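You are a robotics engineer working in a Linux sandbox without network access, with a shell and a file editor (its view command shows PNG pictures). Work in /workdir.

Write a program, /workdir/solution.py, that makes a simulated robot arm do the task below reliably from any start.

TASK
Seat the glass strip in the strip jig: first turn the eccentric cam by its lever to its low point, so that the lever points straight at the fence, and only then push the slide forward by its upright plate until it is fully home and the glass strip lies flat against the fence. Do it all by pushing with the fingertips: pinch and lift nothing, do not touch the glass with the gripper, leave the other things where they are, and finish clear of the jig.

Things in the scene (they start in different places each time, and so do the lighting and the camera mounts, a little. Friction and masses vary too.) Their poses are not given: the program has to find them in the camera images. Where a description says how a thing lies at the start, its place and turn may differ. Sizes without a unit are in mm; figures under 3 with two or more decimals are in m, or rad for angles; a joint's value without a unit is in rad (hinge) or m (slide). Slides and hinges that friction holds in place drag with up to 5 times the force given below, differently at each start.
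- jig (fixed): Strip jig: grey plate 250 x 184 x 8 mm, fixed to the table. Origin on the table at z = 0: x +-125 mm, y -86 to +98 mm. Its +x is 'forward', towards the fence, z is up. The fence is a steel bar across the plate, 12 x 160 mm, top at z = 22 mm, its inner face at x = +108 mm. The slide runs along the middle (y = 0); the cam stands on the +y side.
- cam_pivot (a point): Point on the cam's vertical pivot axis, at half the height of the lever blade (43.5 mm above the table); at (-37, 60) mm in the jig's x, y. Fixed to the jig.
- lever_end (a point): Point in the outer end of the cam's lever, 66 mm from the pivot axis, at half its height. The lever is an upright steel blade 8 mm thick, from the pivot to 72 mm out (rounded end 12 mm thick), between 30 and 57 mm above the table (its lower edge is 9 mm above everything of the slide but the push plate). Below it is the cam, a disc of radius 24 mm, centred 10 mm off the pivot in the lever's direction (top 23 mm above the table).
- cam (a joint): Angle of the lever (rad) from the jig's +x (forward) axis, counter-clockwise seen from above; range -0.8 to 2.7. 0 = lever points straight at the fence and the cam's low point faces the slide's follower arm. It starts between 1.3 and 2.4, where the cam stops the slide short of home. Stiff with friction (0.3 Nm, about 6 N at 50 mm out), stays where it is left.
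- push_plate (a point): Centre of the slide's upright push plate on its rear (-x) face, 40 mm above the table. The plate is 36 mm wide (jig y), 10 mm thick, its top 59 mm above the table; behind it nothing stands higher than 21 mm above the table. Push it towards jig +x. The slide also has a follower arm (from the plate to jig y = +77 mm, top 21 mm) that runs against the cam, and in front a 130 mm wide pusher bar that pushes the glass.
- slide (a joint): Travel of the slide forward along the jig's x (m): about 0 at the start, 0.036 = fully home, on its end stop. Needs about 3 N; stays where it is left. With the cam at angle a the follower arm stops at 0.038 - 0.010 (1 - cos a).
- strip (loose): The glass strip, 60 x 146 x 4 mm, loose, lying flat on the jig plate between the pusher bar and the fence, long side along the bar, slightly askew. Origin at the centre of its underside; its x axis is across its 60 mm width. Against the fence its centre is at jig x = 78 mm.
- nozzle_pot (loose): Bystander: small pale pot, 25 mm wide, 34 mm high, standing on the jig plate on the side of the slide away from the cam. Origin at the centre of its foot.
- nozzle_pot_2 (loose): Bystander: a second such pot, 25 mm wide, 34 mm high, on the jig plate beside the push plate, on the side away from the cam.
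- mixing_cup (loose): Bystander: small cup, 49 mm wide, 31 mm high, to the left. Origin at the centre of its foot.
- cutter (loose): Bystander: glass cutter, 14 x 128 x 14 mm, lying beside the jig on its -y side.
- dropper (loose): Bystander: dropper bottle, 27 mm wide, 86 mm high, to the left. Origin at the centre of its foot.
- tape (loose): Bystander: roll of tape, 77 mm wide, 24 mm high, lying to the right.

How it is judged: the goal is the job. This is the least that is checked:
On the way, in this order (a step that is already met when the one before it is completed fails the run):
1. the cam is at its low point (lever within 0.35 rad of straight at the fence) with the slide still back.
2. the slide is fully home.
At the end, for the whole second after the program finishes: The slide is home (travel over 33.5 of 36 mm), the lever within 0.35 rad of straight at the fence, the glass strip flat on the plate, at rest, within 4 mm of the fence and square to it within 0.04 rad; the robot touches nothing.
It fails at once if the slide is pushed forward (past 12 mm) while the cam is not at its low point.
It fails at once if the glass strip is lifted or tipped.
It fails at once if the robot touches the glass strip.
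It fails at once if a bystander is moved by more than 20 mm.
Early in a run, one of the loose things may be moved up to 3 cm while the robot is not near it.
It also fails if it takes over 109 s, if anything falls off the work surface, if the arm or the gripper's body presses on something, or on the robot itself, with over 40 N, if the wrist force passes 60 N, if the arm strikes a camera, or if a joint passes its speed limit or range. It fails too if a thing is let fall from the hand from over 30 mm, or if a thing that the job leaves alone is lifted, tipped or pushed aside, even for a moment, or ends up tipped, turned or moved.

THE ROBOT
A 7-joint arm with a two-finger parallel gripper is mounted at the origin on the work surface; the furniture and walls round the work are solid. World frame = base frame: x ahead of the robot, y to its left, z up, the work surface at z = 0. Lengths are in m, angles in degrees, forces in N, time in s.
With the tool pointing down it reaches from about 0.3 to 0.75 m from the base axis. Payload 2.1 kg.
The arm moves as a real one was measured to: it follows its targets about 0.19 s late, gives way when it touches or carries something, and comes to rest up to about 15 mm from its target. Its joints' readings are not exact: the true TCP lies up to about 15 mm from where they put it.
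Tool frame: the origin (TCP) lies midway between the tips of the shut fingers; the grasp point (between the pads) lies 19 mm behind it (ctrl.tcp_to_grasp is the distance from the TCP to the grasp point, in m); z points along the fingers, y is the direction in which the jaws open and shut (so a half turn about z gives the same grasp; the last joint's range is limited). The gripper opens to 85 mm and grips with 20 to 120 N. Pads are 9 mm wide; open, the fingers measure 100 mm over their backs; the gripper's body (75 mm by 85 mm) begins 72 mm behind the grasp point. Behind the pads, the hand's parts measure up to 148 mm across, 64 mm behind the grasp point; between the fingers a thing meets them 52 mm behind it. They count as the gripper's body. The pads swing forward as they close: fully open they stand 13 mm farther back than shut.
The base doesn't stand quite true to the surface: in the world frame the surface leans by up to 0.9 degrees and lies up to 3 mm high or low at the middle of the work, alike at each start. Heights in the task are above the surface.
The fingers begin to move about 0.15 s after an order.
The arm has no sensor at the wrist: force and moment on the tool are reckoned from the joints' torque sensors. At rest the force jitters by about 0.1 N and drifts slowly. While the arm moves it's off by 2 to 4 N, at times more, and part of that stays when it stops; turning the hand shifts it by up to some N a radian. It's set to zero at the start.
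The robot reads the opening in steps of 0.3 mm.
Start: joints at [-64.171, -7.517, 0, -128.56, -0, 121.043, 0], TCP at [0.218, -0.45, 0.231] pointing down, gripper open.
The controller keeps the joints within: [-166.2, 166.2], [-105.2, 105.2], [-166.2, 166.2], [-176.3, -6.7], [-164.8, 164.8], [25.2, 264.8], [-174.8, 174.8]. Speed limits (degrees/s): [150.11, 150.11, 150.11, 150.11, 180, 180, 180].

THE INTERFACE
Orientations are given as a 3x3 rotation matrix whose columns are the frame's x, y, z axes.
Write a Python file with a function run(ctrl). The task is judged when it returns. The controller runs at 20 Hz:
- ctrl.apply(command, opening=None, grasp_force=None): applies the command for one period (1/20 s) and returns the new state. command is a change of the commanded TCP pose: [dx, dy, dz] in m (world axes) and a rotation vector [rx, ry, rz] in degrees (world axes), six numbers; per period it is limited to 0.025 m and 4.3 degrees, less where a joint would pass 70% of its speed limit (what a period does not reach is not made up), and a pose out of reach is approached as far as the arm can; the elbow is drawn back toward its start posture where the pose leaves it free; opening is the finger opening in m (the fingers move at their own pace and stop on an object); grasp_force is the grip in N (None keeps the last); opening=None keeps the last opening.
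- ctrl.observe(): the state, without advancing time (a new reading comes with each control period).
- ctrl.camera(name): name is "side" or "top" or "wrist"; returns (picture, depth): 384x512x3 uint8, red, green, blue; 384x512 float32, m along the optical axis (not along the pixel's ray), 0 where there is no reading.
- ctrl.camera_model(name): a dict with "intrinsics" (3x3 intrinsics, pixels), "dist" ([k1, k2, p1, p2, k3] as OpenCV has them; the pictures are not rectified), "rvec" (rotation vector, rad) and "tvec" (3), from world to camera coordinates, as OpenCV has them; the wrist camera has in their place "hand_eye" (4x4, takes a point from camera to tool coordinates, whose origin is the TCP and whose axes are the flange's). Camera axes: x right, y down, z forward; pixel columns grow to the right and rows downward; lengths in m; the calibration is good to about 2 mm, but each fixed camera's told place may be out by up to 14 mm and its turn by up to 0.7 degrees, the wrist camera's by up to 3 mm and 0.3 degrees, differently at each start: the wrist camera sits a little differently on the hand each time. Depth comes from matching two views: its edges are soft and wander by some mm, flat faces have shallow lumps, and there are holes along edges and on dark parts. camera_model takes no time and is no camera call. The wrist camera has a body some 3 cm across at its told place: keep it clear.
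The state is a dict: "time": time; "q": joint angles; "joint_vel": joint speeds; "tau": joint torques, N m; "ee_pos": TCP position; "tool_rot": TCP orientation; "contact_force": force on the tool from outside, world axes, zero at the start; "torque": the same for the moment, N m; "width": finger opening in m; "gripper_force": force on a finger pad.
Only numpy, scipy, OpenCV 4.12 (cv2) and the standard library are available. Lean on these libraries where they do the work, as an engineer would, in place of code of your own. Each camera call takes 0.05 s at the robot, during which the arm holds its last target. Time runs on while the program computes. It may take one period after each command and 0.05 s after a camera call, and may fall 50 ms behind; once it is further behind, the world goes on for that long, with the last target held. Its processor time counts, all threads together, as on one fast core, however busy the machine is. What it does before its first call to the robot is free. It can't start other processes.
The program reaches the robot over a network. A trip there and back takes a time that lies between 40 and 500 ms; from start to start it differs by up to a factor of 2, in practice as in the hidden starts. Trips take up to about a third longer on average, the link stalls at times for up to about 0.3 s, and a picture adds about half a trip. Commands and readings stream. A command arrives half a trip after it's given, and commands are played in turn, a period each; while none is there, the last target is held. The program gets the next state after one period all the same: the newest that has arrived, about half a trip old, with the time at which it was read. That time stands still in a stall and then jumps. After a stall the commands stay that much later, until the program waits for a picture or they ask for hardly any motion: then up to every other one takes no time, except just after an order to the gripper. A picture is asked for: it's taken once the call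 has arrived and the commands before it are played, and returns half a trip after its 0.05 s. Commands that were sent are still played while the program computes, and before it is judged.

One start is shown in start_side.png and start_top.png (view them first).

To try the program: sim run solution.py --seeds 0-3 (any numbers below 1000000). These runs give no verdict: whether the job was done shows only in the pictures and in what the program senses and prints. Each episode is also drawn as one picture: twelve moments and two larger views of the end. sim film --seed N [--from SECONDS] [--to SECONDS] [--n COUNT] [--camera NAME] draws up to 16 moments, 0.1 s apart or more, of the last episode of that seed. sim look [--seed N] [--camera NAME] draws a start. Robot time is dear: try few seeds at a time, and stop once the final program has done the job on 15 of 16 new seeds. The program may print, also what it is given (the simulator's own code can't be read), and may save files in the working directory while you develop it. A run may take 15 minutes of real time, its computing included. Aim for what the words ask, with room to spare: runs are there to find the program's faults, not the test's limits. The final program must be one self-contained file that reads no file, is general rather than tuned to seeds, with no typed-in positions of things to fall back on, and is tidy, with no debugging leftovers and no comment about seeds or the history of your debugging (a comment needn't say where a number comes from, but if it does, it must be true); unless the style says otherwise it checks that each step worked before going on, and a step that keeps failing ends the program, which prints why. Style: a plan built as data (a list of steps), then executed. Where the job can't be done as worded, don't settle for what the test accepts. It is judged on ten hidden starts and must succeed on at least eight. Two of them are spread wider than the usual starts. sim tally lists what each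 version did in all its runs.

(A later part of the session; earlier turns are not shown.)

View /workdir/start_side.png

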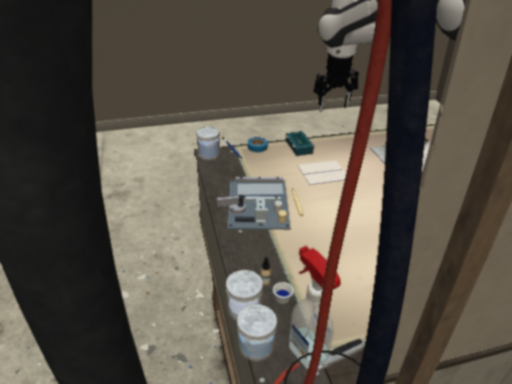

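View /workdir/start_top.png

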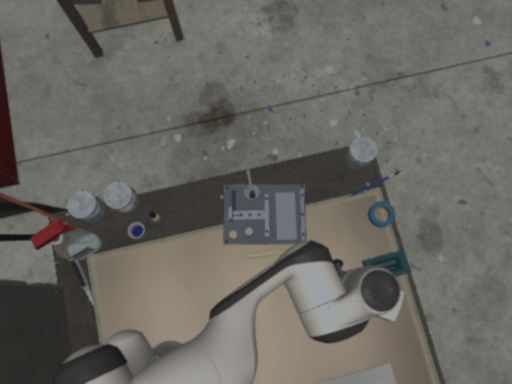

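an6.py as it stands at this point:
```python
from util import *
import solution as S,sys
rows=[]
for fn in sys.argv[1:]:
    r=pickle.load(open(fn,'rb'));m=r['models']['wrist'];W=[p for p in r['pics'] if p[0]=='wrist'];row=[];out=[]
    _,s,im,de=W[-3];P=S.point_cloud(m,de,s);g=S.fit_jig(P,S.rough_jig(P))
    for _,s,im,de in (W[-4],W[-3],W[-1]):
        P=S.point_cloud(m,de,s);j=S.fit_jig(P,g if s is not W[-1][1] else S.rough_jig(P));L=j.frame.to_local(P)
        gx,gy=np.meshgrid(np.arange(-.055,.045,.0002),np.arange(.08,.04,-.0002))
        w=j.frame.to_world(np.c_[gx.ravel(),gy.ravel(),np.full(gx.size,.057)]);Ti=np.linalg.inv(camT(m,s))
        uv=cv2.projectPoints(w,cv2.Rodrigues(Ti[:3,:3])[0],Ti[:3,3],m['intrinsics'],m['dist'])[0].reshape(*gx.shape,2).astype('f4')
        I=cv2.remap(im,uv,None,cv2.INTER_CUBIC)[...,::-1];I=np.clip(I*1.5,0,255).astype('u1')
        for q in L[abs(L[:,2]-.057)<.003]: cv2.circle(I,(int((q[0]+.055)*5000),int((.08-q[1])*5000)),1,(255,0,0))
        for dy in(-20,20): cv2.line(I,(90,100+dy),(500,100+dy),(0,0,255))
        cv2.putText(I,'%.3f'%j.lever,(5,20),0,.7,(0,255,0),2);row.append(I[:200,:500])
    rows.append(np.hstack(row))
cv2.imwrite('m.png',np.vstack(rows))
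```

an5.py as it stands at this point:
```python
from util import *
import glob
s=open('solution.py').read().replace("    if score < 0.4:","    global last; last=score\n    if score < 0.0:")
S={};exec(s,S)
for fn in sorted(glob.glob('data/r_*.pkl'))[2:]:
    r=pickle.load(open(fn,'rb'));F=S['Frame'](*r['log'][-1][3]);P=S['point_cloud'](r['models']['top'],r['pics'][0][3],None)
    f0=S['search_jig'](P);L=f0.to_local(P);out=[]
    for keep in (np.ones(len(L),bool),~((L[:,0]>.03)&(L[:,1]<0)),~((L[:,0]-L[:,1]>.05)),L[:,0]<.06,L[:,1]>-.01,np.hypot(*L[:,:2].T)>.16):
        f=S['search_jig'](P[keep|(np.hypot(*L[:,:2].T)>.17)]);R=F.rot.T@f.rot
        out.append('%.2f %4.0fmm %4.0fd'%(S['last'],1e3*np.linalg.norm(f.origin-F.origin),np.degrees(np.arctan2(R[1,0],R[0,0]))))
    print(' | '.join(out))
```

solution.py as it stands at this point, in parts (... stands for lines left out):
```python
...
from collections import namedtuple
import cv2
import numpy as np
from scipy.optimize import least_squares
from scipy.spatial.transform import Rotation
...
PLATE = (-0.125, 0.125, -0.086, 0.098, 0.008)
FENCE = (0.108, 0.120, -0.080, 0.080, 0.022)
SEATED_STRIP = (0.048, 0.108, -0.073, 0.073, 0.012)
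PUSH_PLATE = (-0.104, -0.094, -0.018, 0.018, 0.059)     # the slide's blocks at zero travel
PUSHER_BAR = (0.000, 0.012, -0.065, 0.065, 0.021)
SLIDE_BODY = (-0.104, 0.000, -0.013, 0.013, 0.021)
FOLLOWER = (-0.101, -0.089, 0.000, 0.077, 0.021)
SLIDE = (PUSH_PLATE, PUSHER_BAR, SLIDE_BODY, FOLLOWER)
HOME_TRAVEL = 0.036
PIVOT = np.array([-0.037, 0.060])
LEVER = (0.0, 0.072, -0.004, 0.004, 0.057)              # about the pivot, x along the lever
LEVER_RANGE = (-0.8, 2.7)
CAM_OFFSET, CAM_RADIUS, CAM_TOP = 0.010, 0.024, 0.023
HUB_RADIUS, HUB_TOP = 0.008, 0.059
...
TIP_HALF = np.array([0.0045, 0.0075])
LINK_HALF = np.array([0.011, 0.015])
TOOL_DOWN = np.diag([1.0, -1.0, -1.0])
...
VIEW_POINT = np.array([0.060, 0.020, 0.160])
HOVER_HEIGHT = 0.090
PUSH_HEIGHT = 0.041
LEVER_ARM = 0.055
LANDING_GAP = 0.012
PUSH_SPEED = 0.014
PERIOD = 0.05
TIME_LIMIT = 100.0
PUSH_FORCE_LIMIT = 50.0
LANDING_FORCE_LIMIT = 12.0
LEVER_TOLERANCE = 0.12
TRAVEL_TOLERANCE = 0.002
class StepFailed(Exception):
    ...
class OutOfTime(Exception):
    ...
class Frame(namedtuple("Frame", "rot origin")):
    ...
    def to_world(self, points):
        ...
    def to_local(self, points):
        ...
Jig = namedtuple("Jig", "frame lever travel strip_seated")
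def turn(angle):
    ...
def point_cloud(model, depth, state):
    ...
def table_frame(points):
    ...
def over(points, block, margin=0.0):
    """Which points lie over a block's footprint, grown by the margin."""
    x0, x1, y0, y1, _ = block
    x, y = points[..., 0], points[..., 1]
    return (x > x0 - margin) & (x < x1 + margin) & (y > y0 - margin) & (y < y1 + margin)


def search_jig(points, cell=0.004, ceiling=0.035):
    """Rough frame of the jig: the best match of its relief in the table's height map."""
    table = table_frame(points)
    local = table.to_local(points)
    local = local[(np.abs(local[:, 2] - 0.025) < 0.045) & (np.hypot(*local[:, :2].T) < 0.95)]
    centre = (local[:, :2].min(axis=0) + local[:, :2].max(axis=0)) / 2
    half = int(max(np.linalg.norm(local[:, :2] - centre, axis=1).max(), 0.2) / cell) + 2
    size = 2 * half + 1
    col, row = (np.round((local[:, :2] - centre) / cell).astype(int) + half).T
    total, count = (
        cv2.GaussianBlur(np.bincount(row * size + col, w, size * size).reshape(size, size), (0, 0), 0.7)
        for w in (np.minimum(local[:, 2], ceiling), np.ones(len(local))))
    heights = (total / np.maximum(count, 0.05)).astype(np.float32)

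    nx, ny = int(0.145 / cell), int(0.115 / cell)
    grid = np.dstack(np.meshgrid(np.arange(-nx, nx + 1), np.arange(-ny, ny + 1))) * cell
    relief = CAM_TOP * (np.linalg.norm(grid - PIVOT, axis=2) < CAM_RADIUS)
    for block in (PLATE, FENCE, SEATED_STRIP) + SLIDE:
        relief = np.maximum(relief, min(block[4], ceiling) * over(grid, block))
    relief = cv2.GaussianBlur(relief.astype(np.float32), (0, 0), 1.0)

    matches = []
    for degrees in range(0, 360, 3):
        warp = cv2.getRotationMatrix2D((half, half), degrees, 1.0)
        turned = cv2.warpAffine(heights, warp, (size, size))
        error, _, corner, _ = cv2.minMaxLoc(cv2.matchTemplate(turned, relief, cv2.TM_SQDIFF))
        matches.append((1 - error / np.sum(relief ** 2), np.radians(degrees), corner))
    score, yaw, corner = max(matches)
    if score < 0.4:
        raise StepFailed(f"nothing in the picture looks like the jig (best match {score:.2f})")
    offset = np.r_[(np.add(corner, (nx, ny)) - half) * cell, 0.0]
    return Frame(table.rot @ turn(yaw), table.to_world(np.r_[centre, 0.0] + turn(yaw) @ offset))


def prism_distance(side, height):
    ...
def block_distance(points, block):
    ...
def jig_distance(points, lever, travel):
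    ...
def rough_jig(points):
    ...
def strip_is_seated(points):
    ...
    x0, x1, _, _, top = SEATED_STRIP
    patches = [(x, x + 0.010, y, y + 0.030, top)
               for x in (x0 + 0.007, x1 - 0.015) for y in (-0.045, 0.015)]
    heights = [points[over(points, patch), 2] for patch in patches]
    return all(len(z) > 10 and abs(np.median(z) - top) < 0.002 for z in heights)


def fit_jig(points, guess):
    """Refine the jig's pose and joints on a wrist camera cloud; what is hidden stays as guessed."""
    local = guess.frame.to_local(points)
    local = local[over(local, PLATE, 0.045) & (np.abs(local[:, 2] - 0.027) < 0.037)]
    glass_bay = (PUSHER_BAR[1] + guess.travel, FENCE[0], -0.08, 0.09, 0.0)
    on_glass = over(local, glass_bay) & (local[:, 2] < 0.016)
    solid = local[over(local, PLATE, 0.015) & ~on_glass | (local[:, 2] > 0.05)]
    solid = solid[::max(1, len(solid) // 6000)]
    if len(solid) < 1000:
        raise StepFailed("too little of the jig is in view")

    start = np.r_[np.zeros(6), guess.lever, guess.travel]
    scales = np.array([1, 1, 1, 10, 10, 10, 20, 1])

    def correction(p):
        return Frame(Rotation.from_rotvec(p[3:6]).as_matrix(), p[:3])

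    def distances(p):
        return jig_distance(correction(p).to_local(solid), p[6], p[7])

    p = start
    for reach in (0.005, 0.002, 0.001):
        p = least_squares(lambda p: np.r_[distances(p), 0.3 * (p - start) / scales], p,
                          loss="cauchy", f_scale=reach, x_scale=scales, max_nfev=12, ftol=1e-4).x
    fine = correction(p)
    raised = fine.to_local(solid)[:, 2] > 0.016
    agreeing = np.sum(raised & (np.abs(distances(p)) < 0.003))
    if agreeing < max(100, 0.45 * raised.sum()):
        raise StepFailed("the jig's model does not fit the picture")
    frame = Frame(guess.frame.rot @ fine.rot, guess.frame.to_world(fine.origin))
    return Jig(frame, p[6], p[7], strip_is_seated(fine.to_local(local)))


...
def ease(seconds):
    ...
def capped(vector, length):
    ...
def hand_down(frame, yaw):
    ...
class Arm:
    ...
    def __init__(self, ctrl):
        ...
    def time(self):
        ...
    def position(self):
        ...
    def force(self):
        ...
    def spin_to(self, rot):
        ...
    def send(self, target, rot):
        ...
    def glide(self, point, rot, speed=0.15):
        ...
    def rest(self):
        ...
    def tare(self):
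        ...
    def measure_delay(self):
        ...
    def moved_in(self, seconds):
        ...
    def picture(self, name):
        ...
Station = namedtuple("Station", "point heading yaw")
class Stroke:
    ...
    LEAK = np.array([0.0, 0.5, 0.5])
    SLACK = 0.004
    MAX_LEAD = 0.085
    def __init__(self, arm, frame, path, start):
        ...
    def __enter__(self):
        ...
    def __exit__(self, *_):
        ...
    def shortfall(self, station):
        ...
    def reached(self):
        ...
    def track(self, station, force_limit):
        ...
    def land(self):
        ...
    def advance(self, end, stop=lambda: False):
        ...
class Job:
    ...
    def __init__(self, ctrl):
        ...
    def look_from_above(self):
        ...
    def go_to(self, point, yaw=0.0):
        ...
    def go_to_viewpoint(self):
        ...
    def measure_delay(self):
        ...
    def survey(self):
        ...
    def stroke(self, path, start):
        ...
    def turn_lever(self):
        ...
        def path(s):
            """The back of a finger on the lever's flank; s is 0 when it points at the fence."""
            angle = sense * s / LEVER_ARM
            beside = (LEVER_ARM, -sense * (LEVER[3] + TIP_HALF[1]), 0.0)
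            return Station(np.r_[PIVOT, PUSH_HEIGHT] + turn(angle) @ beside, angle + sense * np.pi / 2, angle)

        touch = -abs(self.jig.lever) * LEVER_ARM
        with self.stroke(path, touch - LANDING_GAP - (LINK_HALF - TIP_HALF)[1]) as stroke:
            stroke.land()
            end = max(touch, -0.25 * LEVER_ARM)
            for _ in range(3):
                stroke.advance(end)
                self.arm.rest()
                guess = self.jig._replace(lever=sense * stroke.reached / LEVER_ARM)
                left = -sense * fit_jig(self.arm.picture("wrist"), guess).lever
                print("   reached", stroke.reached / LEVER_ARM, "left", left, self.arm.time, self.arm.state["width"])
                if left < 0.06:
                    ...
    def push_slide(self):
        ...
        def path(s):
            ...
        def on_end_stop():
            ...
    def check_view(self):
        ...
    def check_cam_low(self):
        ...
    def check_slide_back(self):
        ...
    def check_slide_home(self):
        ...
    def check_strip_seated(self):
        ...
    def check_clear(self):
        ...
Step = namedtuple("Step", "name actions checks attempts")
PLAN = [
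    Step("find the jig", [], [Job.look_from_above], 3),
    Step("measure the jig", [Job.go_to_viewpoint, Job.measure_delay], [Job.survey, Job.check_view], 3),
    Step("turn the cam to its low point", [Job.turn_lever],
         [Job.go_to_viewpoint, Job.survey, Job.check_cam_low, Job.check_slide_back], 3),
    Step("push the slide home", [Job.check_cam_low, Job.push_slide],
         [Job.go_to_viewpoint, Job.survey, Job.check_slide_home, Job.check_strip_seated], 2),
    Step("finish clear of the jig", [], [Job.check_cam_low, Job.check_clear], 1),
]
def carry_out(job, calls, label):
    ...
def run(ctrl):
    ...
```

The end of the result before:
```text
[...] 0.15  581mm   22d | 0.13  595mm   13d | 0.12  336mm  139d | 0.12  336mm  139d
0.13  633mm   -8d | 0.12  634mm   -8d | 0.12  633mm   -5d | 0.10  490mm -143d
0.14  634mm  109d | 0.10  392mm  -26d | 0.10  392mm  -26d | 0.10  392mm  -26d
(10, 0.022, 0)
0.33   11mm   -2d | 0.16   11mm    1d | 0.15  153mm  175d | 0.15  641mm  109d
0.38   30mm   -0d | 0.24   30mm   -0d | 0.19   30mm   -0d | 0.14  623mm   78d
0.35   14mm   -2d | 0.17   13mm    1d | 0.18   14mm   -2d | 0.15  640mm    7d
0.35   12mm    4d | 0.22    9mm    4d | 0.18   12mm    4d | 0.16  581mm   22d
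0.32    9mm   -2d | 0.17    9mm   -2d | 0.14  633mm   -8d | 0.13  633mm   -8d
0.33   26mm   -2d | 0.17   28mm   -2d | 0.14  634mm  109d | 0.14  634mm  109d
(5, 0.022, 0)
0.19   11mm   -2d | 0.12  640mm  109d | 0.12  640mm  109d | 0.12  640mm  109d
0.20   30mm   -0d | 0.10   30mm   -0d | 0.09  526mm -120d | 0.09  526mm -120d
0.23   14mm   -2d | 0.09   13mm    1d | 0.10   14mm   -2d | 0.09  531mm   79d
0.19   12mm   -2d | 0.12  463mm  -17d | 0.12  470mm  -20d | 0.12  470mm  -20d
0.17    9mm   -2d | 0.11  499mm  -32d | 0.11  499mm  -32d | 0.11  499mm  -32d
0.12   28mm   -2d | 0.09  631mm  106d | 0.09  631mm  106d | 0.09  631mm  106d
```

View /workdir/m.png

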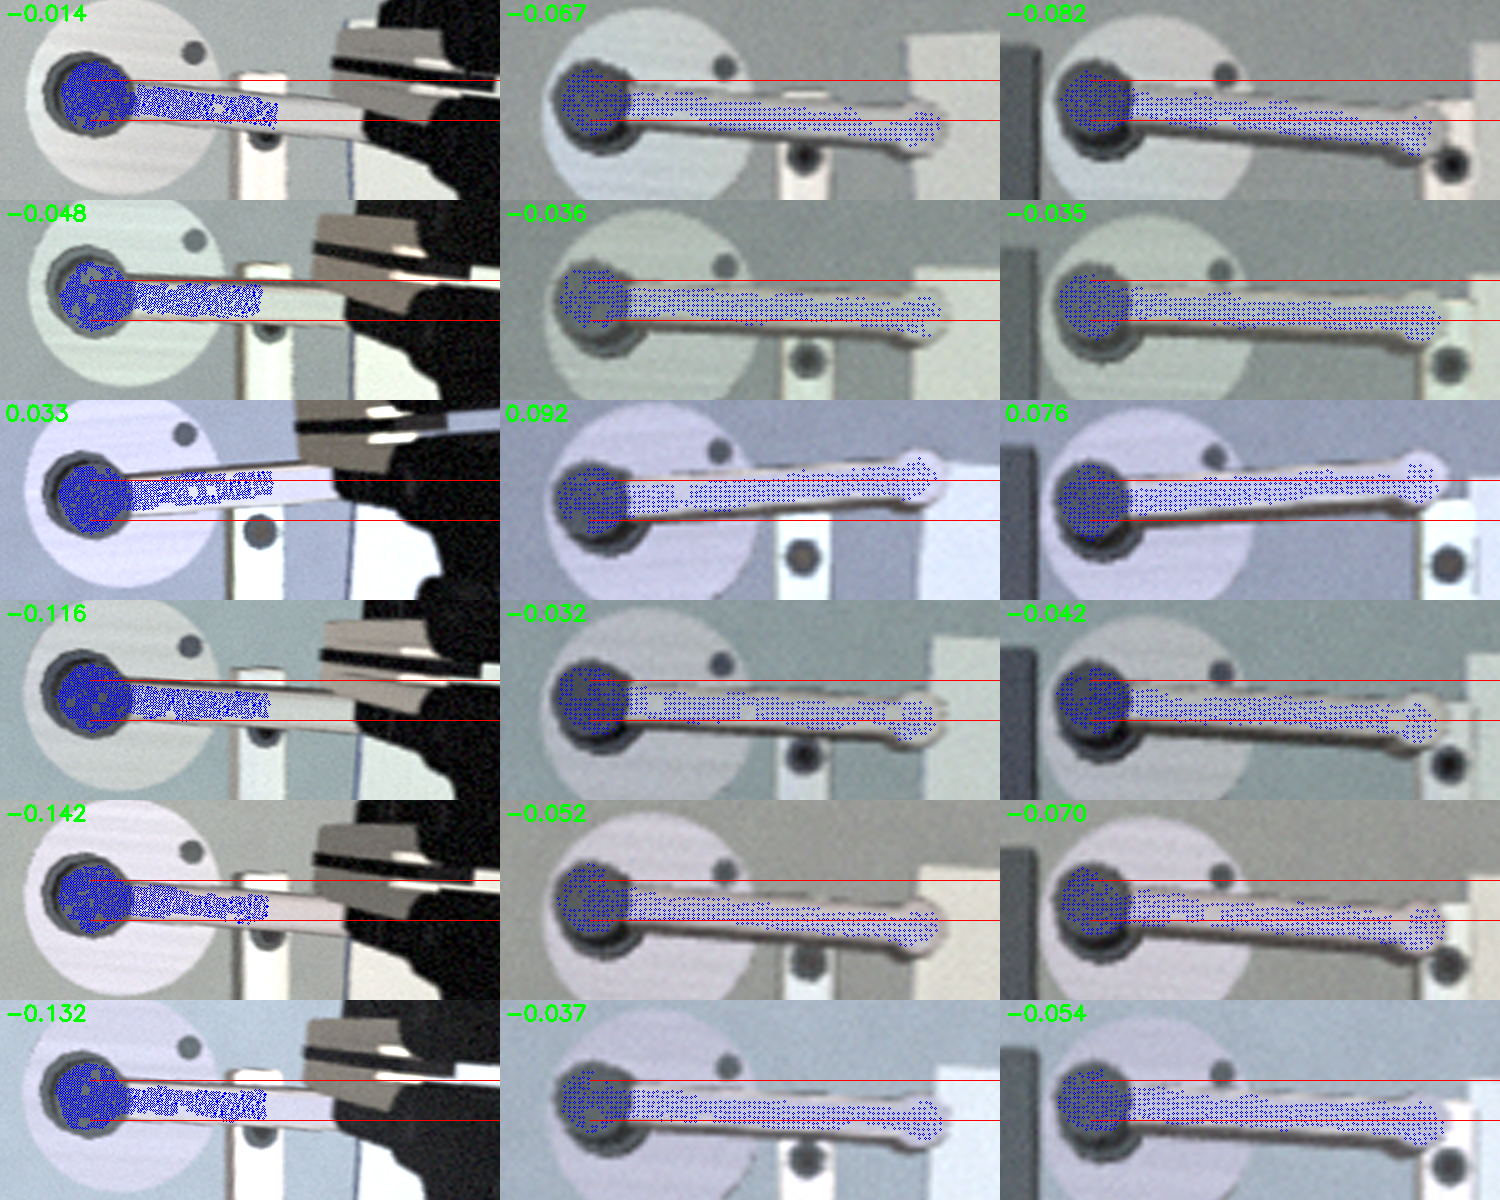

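```bash
cd /workdir; python3 - <<'E'
s=open('solution.py').read()
def rep(a,b):
    global s
    assert s.count(a)==1,a
    s=s.replace(a,b)
rep("ceiling=0.035","ceiling=0.028")
rep('''def fit_jig(points, guess):''','''def blade_angle(points, lever):
    """Sharpen a lever angle by fitting a line along the top of the blade, if that is in view."""
    x, y, z = ((points - np.r_[PIVOT, 0.0]) @ turn(lever)).T
    top = (np.abs(z - LEVER[4]) < 0.004) & (np.abs(y) < 0.010) & (x > -HUB_RADIUS) & (x < LEVER[1])
    if np.sum(top & (x > 0.020)) < 20 or np.sum(top & (x < 0.020)) < 20:
        return lever
    return lever + np.arctan(np.polyfit(x[top], y[top], 1)[0])


def fit_jig(points, guess):''')
rep('''    return Jig(frame, p[6], p[7], strip_is_seated(fine.to_local(local)))''','''    local = fine.to_local(local)
    return Jig(frame, blade_angle(local, p[6]), p[7], strip_is_seated(local))''')
rep('''                print("   reached", stroke.reached / LEVER_ARM, "left", left, self.arm.time, self.arm.state["width"])
''','')
rep("if left < 0.06:","if left < 0.05:")
open('solution.py','w').write(s)
E
python3 an6.py $(ls data/r_*.pkl | tail -6); python3 an5.py; cat solution.py
```

View /workdir/m.png

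```text
0.75   11mm   -2d | 0.64   11mm    1d | 0.58   15mm    7d | 0.56   17mm   -2d | 0.64   17mm    7d | 0.41  286mm -152d
0.78   30mm   -0d | 0.66   34mm   -0d | 0.60   36mm    3d | 0.61   95mm  -57d | 0.66   35mm    6d | 0.39  502mm  159d
0.75   14mm   -2d | 0.64   13mm    4d | 0.58   13mm    4d | 0.57   17mm   -2d | 0.67   16mm   10d | 0.43  455mm  115d
0.72   12mm   -2d | 0.65   13mm    7d | 0.57   15mm    4d | 0.56   48mm  -92d | 0.67   17mm    7d | 0.46  495mm  178d
0.71    9mm   -2d | 0.59    8mm    1d | 0.54    7mm    1d | 0.56   32mm   91d | 0.66   10mm    4d | 0.43  558mm    1d
0.71   30mm   -2d | 0.60   26mm    4d | 0.53   26mm    4d | 0.51   66mm  -41d | 0.62   24mm    7d | 0.40  514mm   19d
"""Seat the glass strip: turn the cam to its low point, then push the slide home.

The top camera finds the jig roughly. The wrist camera then fits a solid model of it, which
gives the jig's pose, the lever's angle and the slide's travel in the arm's own readings.
Both pushes are made with the shut fingertips, the hand pointing down and square to the jig.
Lengths are in m, angles in rad, forces in N.
"""
from collections import namedtuple

import cv2
import numpy as np
from scipy.optimize import least_squares
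from scipy.spatial.transform import Rotation

# The jig, in its own frame. A block is (x from, x to, y from, y to, top).
PLATE = (-0.125, 0.125, -0.086, 0.098, 0.008)
FENCE = (0.108, 0.120, -0.080, 0.080, 0.022)
SEATED_STRIP = (0.048, 0.108, -0.073, 0.073, 0.012)
PUSH_PLATE = (-0.104, -0.094, -0.018, 0.018, 0.059)     # the slide's blocks at zero travel
PUSHER_BAR = (0.000, 0.012, -0.065, 0.065, 0.021)
SLIDE_BODY = (-0.104, 0.000, -0.013, 0.013, 0.021)
FOLLOWER = (-0.101, -0.089, 0.000, 0.077, 0.021)
SLIDE = (PUSH_PLATE, PUSHER_BAR, SLIDE_BODY, FOLLOWER)
HOME_TRAVEL = 0.036
PIVOT = np.array([-0.037, 0.060])
LEVER = (0.0, 0.072, -0.004, 0.004, 0.057)              # about the pivot, x along the lever
LEVER_RANGE = (-0.8, 2.7)
CAM_OFFSET, CAM_RADIUS, CAM_TOP = 0.010, 0.024, 0.023
HUB_RADIUS, HUB_TOP = 0.008, 0.059

# The hand: half sizes (tool x, y) of the shut fingertips and of the links above them.
TIP_HALF = np.array([0.0045, 0.0075])
LINK_HALF = np.array([0.011, 0.015])
TOOL_DOWN = np.diag([1.0, -1.0, -1.0])

# Where the fingertips work, in the jig's frame.
VIEW_POINT = np.array([0.060, 0.020, 0.160])
HOVER_HEIGHT = 0.090
PUSH_HEIGHT = 0.041
LEVER_ARM = 0.055
LANDING_GAP = 0.012
PUSH_SPEED = 0.014

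PERIOD = 0.05
TIME_LIMIT = 100.0
PUSH_FORCE_LIMIT = 50.0
LANDING_FORCE_LIMIT = 12.0
LEVER_TOLERANCE = 0.12
TRAVEL_TOLERANCE = 0.002


class StepFailed(Exception):
    """An attempt at a step did not work; the message says why."""


class OutOfTime(Exception):
    """The time allowed for the job is used up."""


class Frame(namedtuple("Frame", "rot origin")):
    """A rigid frame given in world coordinates."""

    def to_world(self, points):
        return np.asarray(points) @ self.rot.T + self.origin

    def to_local(self, points):
        return (np.asarray(points) - self.origin) @ self.rot


Jig = namedtuple("Jig", "frame lever travel strip_seated")


def turn(angle):
    """Rotation matrix about z."""
    c, s = np.cos(angle), np.sin(angle)
    return np.array([[c, -s, 0.0], [s, c, 0.0], [0.0, 0.0, 1.0]])


# ------------------------------------------------------------------ seeing

def point_cloud(model, depth, state):
    """World points of a depth picture, without the fingers and the smear along depth edges."""
    spread = cv2.morphologyEx(depth, cv2.MORPH_GRADIENT, np.ones((3, 3), np.uint8))
    rows, cols = np.nonzero((depth > 0) & (spread < 0.04 * depth))
    pixels = np.stack([cols, rows], axis=1).astype(np.float64)[:, None]
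    rays = cv2.undistortPoints(pixels, np.asarray(model["intrinsics"]), np.asarray(model["dist"]))
    points = np.c_[rays[:, 0], np.ones(len(rows))] * depth[rows, cols, None]
    if "hand_eye" in model:
        hand_eye = np.asarray(model["hand_eye"])
        in_tool = Frame(hand_eye[:3, :3], hand_eye[:3, 3]).to_world(points)
        on_fingers = (in_tool[:, 2] < 0.008) & np.all(np.abs(in_tool[:, :2]) < LINK_HALF + 0.007, axis=1)
        return Frame(state["tool_rot"], state["ee_pos"]).to_world(in_tool[~on_fingers])
    return (points - model["tvec"]) @ Rotation.from_rotvec(model["rvec"]).as_matrix()


def table_frame(points):
    """A frame whose xy plane is the table top."""
    near = points[np.abs(points[:, 2]) < 0.05][::7]
    if len(near) < 300:
        raise StepFailed("the table is not in the picture")
    design = np.c_[near[:, :2], np.ones(len(near))]
    keep = np.ones(len(near), bool)
    for band in (0.012, 0.008, 0.005, 0.004, 0.003, 0.003):
        plane = np.linalg.lstsq(design[keep], near[keep, 2], rcond=None)[0]
        above = near[:, 2] - design @ plane
        keep = (above < band) & (above > -2 * band)
    tilt = Rotation.align_vectors([[-plane[0], -plane[1], 1.0]], [[0.0, 0.0, 1.0]])[0]
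    return Frame(tilt.as_matrix(), np.array([0.0, 0.0, plane[2]]))


def over(points, block, margin=0.0):
    """Which points lie over a block's footprint, grown by the margin."""
    x0, x1, y0, y1, _ = block
    x, y = points[..., 0], points[..., 1]
    return (x > x0 - margin) & (x < x1 + margin) & (y > y0 - margin) & (y < y1 + margin)


def search_jig(points, cell=0.004, ceiling=0.028):
    """Rough frame of the jig: the best match of its relief in the table's height map."""
    table = table_frame(points)
    local = table.to_local(points)
    local = local[(np.abs(local[:, 2] - 0.025) < 0.045) & (np.hypot(*local[:, :2].T) < 0.95)]
    centre = (local[:, :2].min(axis=0) + local[:, :2].max(axis=0)) / 2
    half = int(max(np.linalg.norm(local[:, :2] - centre, axis=1).max(), 0.2) / cell) + 2
    size = 2 * half + 1
    col, row = (np.round((local[:, :2] - centre) / cell).astype(int) + half).T
    total, count = (
        cv2.GaussianBlur(np.bincount(row * size + col, w, size * size).reshape(size, size), (0, 0), 0.7)
        for w in (np.minimum(local[:, 2], ceiling), np.ones(len(local))))
    heights = (total / np.maximum(count, 0.05)).astype(np.float32)

    nx, ny = int(0.145 / cell), int(0.115 / cell)
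    grid = np.dstack(np.meshgrid(np.arange(-nx, nx + 1), np.arange(-ny, ny + 1))) * cell
    relief = CAM_TOP * (np.linalg.norm(grid - PIVOT, axis=2) < CAM_RADIUS)
    for block in (PLATE, FENCE, SEATED_STRIP) + SLIDE:
        relief = np.maximum(relief, min(block[4], ceiling) * over(grid, block))
    relief = cv2.GaussianBlur(relief.astype(np.float32), (0, 0), 1.0)

    matches = []
    for degrees in range(0, 360, 3):
        warp = cv2.getRotationMatrix2D((half, half), degrees, 1.0)
        turned = cv2.warpAffine(heights, warp, (size, size))
        error, _, corner, _ = cv2.minMaxLoc(cv2.matchTemplate(turned, relief, cv2.TM_SQDIFF))
        matches.append((1 - error / np.sum(relief ** 2), np.radians(degrees), corner))
    score, yaw, corner = max(matches)
    if score < 0.4:
        raise StepFailed(f"nothing in the picture looks like the jig (best match {score:.2f})")
    offset = np.r_[(np.add(corner, (nx, ny)) - half) * cell, 0.0]
    return Frame(table.rot @ turn(yaw), table.to_world(np.r_[centre, 0.0] + turn(yaw) @ offset))


def prism_distance(side, height):
    """Signed distance to an upright prism, from those to its outline and to its top."""
    outside = np.hypot(np.maximum(side, 0), np.maximum(height, 0))
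    return outside + np.minimum(np.maximum(side, height), 0)


def block_distance(points, block):
    x0, x1, y0, y1, top = block
    x, y, z = points.T
    side = np.maximum(np.maximum(x0 - x, x - x1), np.maximum(y0 - y, y - y1))
    return prism_distance(side, z - top)


def jig_distance(points, lever, travel):
    """Signed distance from points in the jig's frame to the jig and the table."""
    on_slide = points - (travel, 0.0, 0.0)
    on_cam = (points - np.r_[PIVOT, 0.0]) @ turn(lever)
    x, y, z = on_cam.T
    parts = [z, block_distance(points, PLATE), block_distance(points, FENCE),
             block_distance(on_cam, LEVER),
             prism_distance(np.hypot(x - CAM_OFFSET, y) - CAM_RADIUS, z - CAM_TOP),
             prism_distance(np.hypot(x, y) - HUB_RADIUS, z - HUB_TOP)]
    return np.min(parts + [block_distance(on_slide, block) for block in SLIDE], axis=0)


def rough_jig(points):
    """Find the jig, and read its joints off the tops of the lever and the push plate."""
    frame = search_jig(points)
    points = frame.to_local(points)
    tops = points[np.abs(points[:, 2] - LEVER[4]) < 0.006]
    x, y = (tops[:, :2] - PIVOT).T
    bearing = np.arctan2(y, x)
    on_lever = ((np.abs(np.hypot(x, y) - 0.047) < 0.022)
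                & (bearing > LEVER_RANGE[0] - 0.2) & (bearing < LEVER_RANGE[1] + 0.2))
    on_plate = (np.abs(tops[:, 1]) < PUSH_PLATE[3]) & (np.abs(tops[:, 0] + 0.08) < 0.04)
    if min(on_lever.sum(), on_plate.sum()) < 20:
        raise StepFailed("the lever or the push plate is not in view")
    travel = np.median(tops[on_plate, 0]) - np.mean(PUSH_PLATE[:2])
    return Jig(frame, np.median(bearing[on_lever]), travel, False)


def strip_is_seated(points):
    """Whether glass lies flat over the whole width of its seat, right up to the fence."""
    x0, x1, _, _, top = SEATED_STRIP
    patches = [(x, x + 0.010, y, y + 0.030, top)
               for x in (x0 + 0.007, x1 - 0.015) for y in (-0.045, 0.015)]
    heights = [points[over(points, patch), 2] for patch in patches]
    return all(len(z) > 10 and abs(np.median(z) - top) < 0.002 for z in heights)


def blade_angle(points, lever):
    """Sharpen a lever angle by fitting a line along the top of the blade, if that is in view."""
    x, y, z = ((points - np.r_[PIVOT, 0.0]) @ turn(lever)).T
    top = (np.abs(z - LEVER[4]) < 0.004) & (np.abs(y) < 0.010) & (x > -HUB_RADIUS) & (x < LEVER[1])
    if np.sum(top & (x > 0.020)) < 20 or np.sum(top & (x < 0.020)) < 20:
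        return lever
    return lever + np.arctan(np.polyfit(x[top], y[top], 1)[0])


def fit_jig(points, guess):
    """Refine the jig's pose and joints on a wrist camera cloud; what is hidden stays as guessed."""
    local = guess.frame.to_local(points)
    local = local[over(local, PLATE, 0.045) & (np.abs(local[:, 2] - 0.027) < 0.037)]
    glass_bay = (PUSHER_BAR[1] + guess.travel, FENCE[0], -0.08, 0.09, 0.0)
    on_glass = over(local, glass_bay) & (local[:, 2] < 0.016)
    solid = local[over(local, PLATE, 0.015) & ~on_glass | (local[:, 2] > 0.05)]
    solid = solid[::max(1, len(solid) // 6000)]
    if len(solid) < 1000:
        raise StepFailed("too little of the jig is in view")

    start = np.r_[np.zeros(6), guess.lever, guess.travel]
    scales = np.array([1, 1, 1, 10, 10, 10, 20, 1])

    def correction(p):
        return Frame(Rotation.from_rotvec(p[3:6]).as_matrix(), p[:3])

    def distances(p):
        return jig_distance(correction(p).to_local(solid), p[6], p[7])

    p = start
    for reach in (0.005, 0.002, 0.001):
        p = least_squares(lambda p: np.r_[distances(p), 0.3 * (p - start) / scales], p,
                          loss="cauchy", f_scale=reach, x_scale=scales, max_nfev=12, ftol=1e-4).x
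    fine = correction(p)
    raised = fine.to_local(solid)[:, 2] > 0.016
    agreeing = np.sum(raised & (np.abs(distances(p)) < 0.003))
    if agreeing < max(100, 0.45 * raised.sum()):
        raise StepFailed("the jig's model does not fit the picture")
    frame = Frame(guess.frame.rot @ fine.rot, guess.frame.to_world(fine.origin))
    local = fine.to_local(local)
    return Jig(frame, blade_angle(local, p[6]), p[7], strip_is_seated(local))


# ------------------------------------------------------------------ moving

def ease(seconds):
    """Shares from 0 to 1, one per period, that start and end gently."""
    return (1 - np.cos(np.linspace(0, np.pi, int(seconds / PERIOD) + 1))) / 2


def capped(vector, length):
    return vector * min(1.0, length / max(np.linalg.norm(vector), 1e-9))


def hand_down(frame, yaw):
    """The tool's orientation when it points down in a frame, its x axis at the given yaw."""
    return frame.rot @ turn(yaw) @ TOOL_DOWN


class Arm:
    """Streams targets to the arm, with the fingers shut."""

    def __init__(self, ctrl):
        self.ctrl = ctrl
        self.state = ctrl.observe()
        self.target = np.array(self.state["ee_pos"])
        self.rot = np.array(self.state["tool_rot"])
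        self.rest_error = np.zeros(3)   # target less position, in free space
        self.force_zero = np.zeros(3)
        self.delay = 14                 # periods from a command to the reading that shows it
        self.log = []                   # (time, target, position) of every period

    @property
    def time(self):
        return self.state["time"]

    @property
    def position(self):
        return np.asarray(self.state["ee_pos"])

    @property
    def force(self):
        return np.linalg.norm(self.state["contact_force"] - self.force_zero)

    def spin_to(self, rot):
        return Rotation.from_matrix(rot @ self.rot.T).as_rotvec()

    def send(self, target, rot):
        """One period towards a pose, within what the controller takes in one period."""
        step, spin = capped(target - self.target, 0.015), capped(self.spin_to(rot), np.radians(4.0))
        self.state = self.ctrl.apply(np.r_[step, np.degrees(spin)], opening=0.0, grasp_force=100.0)
        self.target = self.target + step
        self.rot = Rotation.from_rotvec(spin).as_matrix() @ self.rot
        self.log.append((self.time, self.target, self.position))

    def glide(self, point, rot, speed=0.15):
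        """Send a smooth straight move through free space, without waiting for the arm."""
        start, start_rot = self.target, self.rot
        shift, spin = point + self.rest_error - start, self.spin_to(rot)
        for share in ease(max(np.linalg.norm(shift) / speed, np.linalg.norm(spin) / 0.8, 0.4)):
            self.send(start + share * shift, Rotation.from_rotvec(share * spin).as_matrix() @ start_rot)

    def rest(self):
        """Hold the target until the readings show the arm standing still."""
        for period in range(60):
            self.send(self.target, self.rot)
            if period > self.delay + 3 and self.moved_in(0.25) < 0.0006:
                break

    def tare(self):
        """At rest in free space: zero the force and update the rest error, which scatters."""
        self.force_zero = np.array(self.state["contact_force"])
        self.rest_error = (self.rest_error + self.target - self.position) / 2

    def measure_delay(self):
        """Take as the delay the shift that best lines up the targets and positions so far."""
        _, targets, positions = map(np.array, zip(*self.log))
        if np.ptp(targets, axis=0).max() > 0.05:
            self.delay = min(range(6, 24), key=lambda n: np.var(targets[:-n] - positions[n:], axis=0).sum())

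    def moved_in(self, seconds):
        """How far the fingertips have come in the last seconds."""
        earlier = next(position for time, _, position in reversed(self.log) if time <= self.time - seconds)
        return np.linalg.norm(self.position - earlier)

    def picture(self, name):
        """World points seen by a camera, with the arm at rest."""
        _, depth = self.ctrl.camera(name)
        self.state = self.ctrl.observe()
        return point_cloud(self.ctrl.camera_model(name), depth, self.state)


# A place on a push, in the jig's frame: fingertips, direction of the push, yaw of the hand.
Station = namedtuple("Station", "point heading yaw")


class Stroke:
    """One push along a level path. As a context, it ends by easing off and lifting the hand.

    path(s) gives the Station s metres along the way. The arm yields some 2 mm per newton, so
    the target has to lead the fingertips. The lead is kept in axes that turn with the heading.
    Along the push it builds up until the part moves; across the push it leaks away, so that
    friction on the fingertips cannot wind it up.
    """

    LEAK = np.array([0.0, 0.5, 0.5])
    SLACK = 0.004
    MAX_LEAD = 0.085

    def __init__(self, arm, frame, path, start):
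        self.arm, self.frame, self.path, self.s = arm, frame, path, start
        self.lead = np.zeros(3)
        self.sent = []

    def __enter__(self):
        return self

    def __exit__(self, *_):
        arm, frame = self.arm, self.frame
        clear = frame.to_local(arm.position) - 0.008 * turn(self.path(self.s).heading)[:, 0]
        arm.glide(frame.to_world(clear), arm.rot, speed=0.06)
        arm.glide(frame.to_world(np.r_[clear[:2], HOVER_HEIGHT]), arm.rot, speed=0.06)

    def shortfall(self, station):
        """From the fingertips to a station: along its heading, to the left, and up."""
        return (station.point - self.frame.to_local(self.arm.position)) @ turn(station.heading)

    @property
    def reached(self):
        """How far along the path the fingertips were last seen."""
        return self.s - self.shortfall(self.path(self.s))[0]

    def track(self, station, force_limit):
        """One period of holding the fingertips on a station."""
        arm = self.arm
        if arm.time > TIME_LIMIT:
            raise StepFailed("time is up")
        if arm.force > force_limit or self.lead[0] > self.MAX_LEAD:
            raise StepFailed(f"the fingertips are blocked ({arm.force:.0f} N)")
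        before = arm.time
        target = self.frame.to_world(station.point + turn(station.heading) @ self.lead)
        arm.send(target + arm.rest_error, hand_down(self.frame, station.yaw))
        self.sent.append(station)
        if arm.time > before and len(self.sent) > arm.delay:
            error = self.shortfall(self.sent[-1 - arm.delay])
            self.lead += 0.5 / arm.delay * (error - self.LEAK * self.lead)

    def land(self):
        """Come down on the start of the path."""
        station = self.path(self.s)
        for share in np.r_[np.zeros(6), ease(1.6)]:
            above = (0.0, 0.0, (1 - share) * (HOVER_HEIGHT - station.point[2]))
            self.track(station._replace(point=station.point + above), LANDING_FORCE_LIMIT)

    def advance(self, end, stop=lambda: False):
        """Push on until the fingertips are at s = end, or stop() holds."""
        leash = PUSH_SPEED * self.arm.delay * PERIOD + self.SLACK
        deadline = self.arm.time + 14.0 + (end - self.s) / PUSH_SPEED
        while self.reached < end - 0.0015 and not stop():
            if self.arm.time > deadline:
                raise StepFailed("the push makes no headway")
            if self.s < self.reached + leash:
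                self.s = min(end, self.s + PUSH_SPEED * PERIOD)
            self.track(self.path(self.s), PUSH_FORCE_LIMIT)


# ------------------------------------------------------------------ the job

class Job:
    """The arm, what is known of the jig, and the actions and checks that the plan names."""

    def __init__(self, ctrl):
        self.arm = Arm(ctrl)
        self.jig = None

    def look_from_above(self):
        self.jig = Jig(search_jig(self.arm.picture("top")), None, None, False)

    def go_to(self, point, yaw=0.0):
        """Bring the hand to rest at a point and yaw in the jig's frame."""
        self.arm.glide(self.jig.frame.to_world(point), hand_down(self.jig.frame, yaw))
        self.arm.rest()
        self.arm.tare()

    def go_to_viewpoint(self):
        self.go_to(VIEW_POINT)

    def measure_delay(self):
        self.arm.measure_delay()

    def survey(self):
        """Measure the whole jig afresh with the wrist camera."""
        points = self.arm.picture("wrist")
        self.jig = fit_jig(points, rough_jig(points))
        print(f"{self.arm.time:5.1f} s: lever {self.jig.lever:.2f} rad, slide {1000 * self.jig.travel:.1f} mm, "
              f"strip {'seated' if self.jig.strip_seated else 'loose'}")

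    def stroke(self, path, start):
        """Hover over the start of a path and fix the jig's place again from close by."""
        self.go_to(np.r_[path(start).point[:2], HOVER_HEIGHT], path(start).yaw)
        frame = fit_jig(self.arm.picture("wrist"), self.jig).frame
        self.jig = self.jig._replace(frame=frame)
        return Stroke(self.arm, frame, path, start)

    def turn_lever(self):
        """Push the lever round its pivot, and look at it just short of the end to stop it true."""
        sense = -np.sign(self.jig.lever)

        def path(s):
            """The back of a finger on the lever's flank; s is 0 when it points at the fence."""
            angle = sense * s / LEVER_ARM
            beside = (LEVER_ARM, -sense * (LEVER[3] + TIP_HALF[1]), 0.0)
            return Station(np.r_[PIVOT, PUSH_HEIGHT] + turn(angle) @ beside, angle + sense * np.pi / 2, angle)

        touch = -abs(self.jig.lever) * LEVER_ARM
        with self.stroke(path, touch - LANDING_GAP - (LINK_HALF - TIP_HALF)[1]) as stroke:
            stroke.land()
            end = max(touch, -0.25 * LEVER_ARM)
            for _ in range(3):
                stroke.advance(end)
                self.arm.rest()
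                guess = self.jig._replace(lever=sense * stroke.reached / LEVER_ARM)
                left = -sense * fit_jig(self.arm.picture("wrist"), guess).lever
                if left < 0.05:
                    break
                end = stroke.reached + (min(left, 0.5) - 0.02) * LEVER_ARM

    def push_slide(self):
        """Push the slide by its plate until it stands still against a rising force."""
        def path(s):
            """The fingertips on the push plate; s is the slide's travel."""
            return Station(np.array([PUSH_PLATE[0] - TIP_HALF[0] + s, 0.0, PUSH_HEIGHT]), 0.0, 0.0)

        # Close to home from the outset, only more than the greatest drag tells the stop from friction.
        firm = 10.0 if self.jig.travel < HOME_TRAVEL / 2 else 22.0

        def on_end_stop():
            return (stroke.reached > HOME_TRAVEL - 0.016
                    and self.arm.force > firm and self.arm.moved_in(1.2) < 0.001)

        with self.stroke(path, self.jig.travel - LANDING_GAP - (LINK_HALF - TIP_HALF)[0]) as stroke:
            stroke.land()
            stroke.advance(HOME_TRAVEL + 0.020, on_end_stop)

    def check_view(self):
        off = np.linalg.norm(self.jig.frame.to_local(self.arm.position) - VIEW_POINT)
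        if off > 0.030:
            raise StepFailed(f"the jig was measured from {1000 * off:.0f} mm off the viewpoint")

    def check_cam_low(self):
        if abs(self.jig.lever) > LEVER_TOLERANCE:
            raise StepFailed(f"the lever is {self.jig.lever:.2f} rad off the fence")

    def check_slide_back(self):
        if self.jig.travel > 0.012:
            raise StepFailed(f"the slide is already {1000 * self.jig.travel:.0f} mm forward")

    def check_slide_home(self):
        if self.jig.travel < HOME_TRAVEL - TRAVEL_TOLERANCE:
            raise StepFailed(f"the slide stands at {1000 * self.jig.travel:.1f} mm")

    def check_strip_seated(self):
        if not self.jig.strip_seated:
            raise StepFailed("the strip does not lie flat against the fence")

    def check_clear(self):
        if self.jig.frame.to_local(self.arm.position)[2] < HOVER_HEIGHT:
            raise StepFailed("the hand is not clear of the jig")


# ------------------------------------------------------------------ the plan

# A step's checks run even if its actions were cut short, so a retry starts from a fresh look.
Step = namedtuple("Step", "name actions checks attempts")

PLAN = [
    Step("find the jig", [], [Job.look_from_above], 3),
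    Step("measure the jig", [Job.go_to_viewpoint, Job.measure_delay], [Job.survey, Job.check_view], 3),
    Step("turn the cam to its low point", [Job.turn_lever],
         [Job.go_to_viewpoint, Job.survey, Job.check_cam_low, Job.check_slide_back], 3),
    Step("push the slide home", [Job.check_cam_low, Job.push_slide],
         [Job.go_to_viewpoint, Job.survey, Job.check_slide_home, Job.check_strip_seated], 2),
    Step("finish clear of the jig", [], [Job.check_cam_low, Job.check_clear], 1),
]


def carry_out(job, calls, label):
    """Make the calls in turn; returns whether all went through, and prints why if not."""
    try:
        for call in calls:
            call(job)
    except StepFailed as reason:
        print(f"{label}: {reason}")
        return False
    return True


def run(ctrl):
    job = Job(ctrl)
    for step in PLAN:
        for attempt in range(1, step.attempts + 1):
            label = f"{step.name}, attempt {attempt}"
            carry_out(job, step.actions, label)
            if carry_out(job, step.checks, label):
                break
            if attempt == step.attempts or job.arm.time > TIME_LIMIT:
                print(f"Stopped at {job.arm.time:.0f} s: could not {step.name}.")
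                return
    print("Done: the cam is low, the slide is home and the strip is seated.")
```

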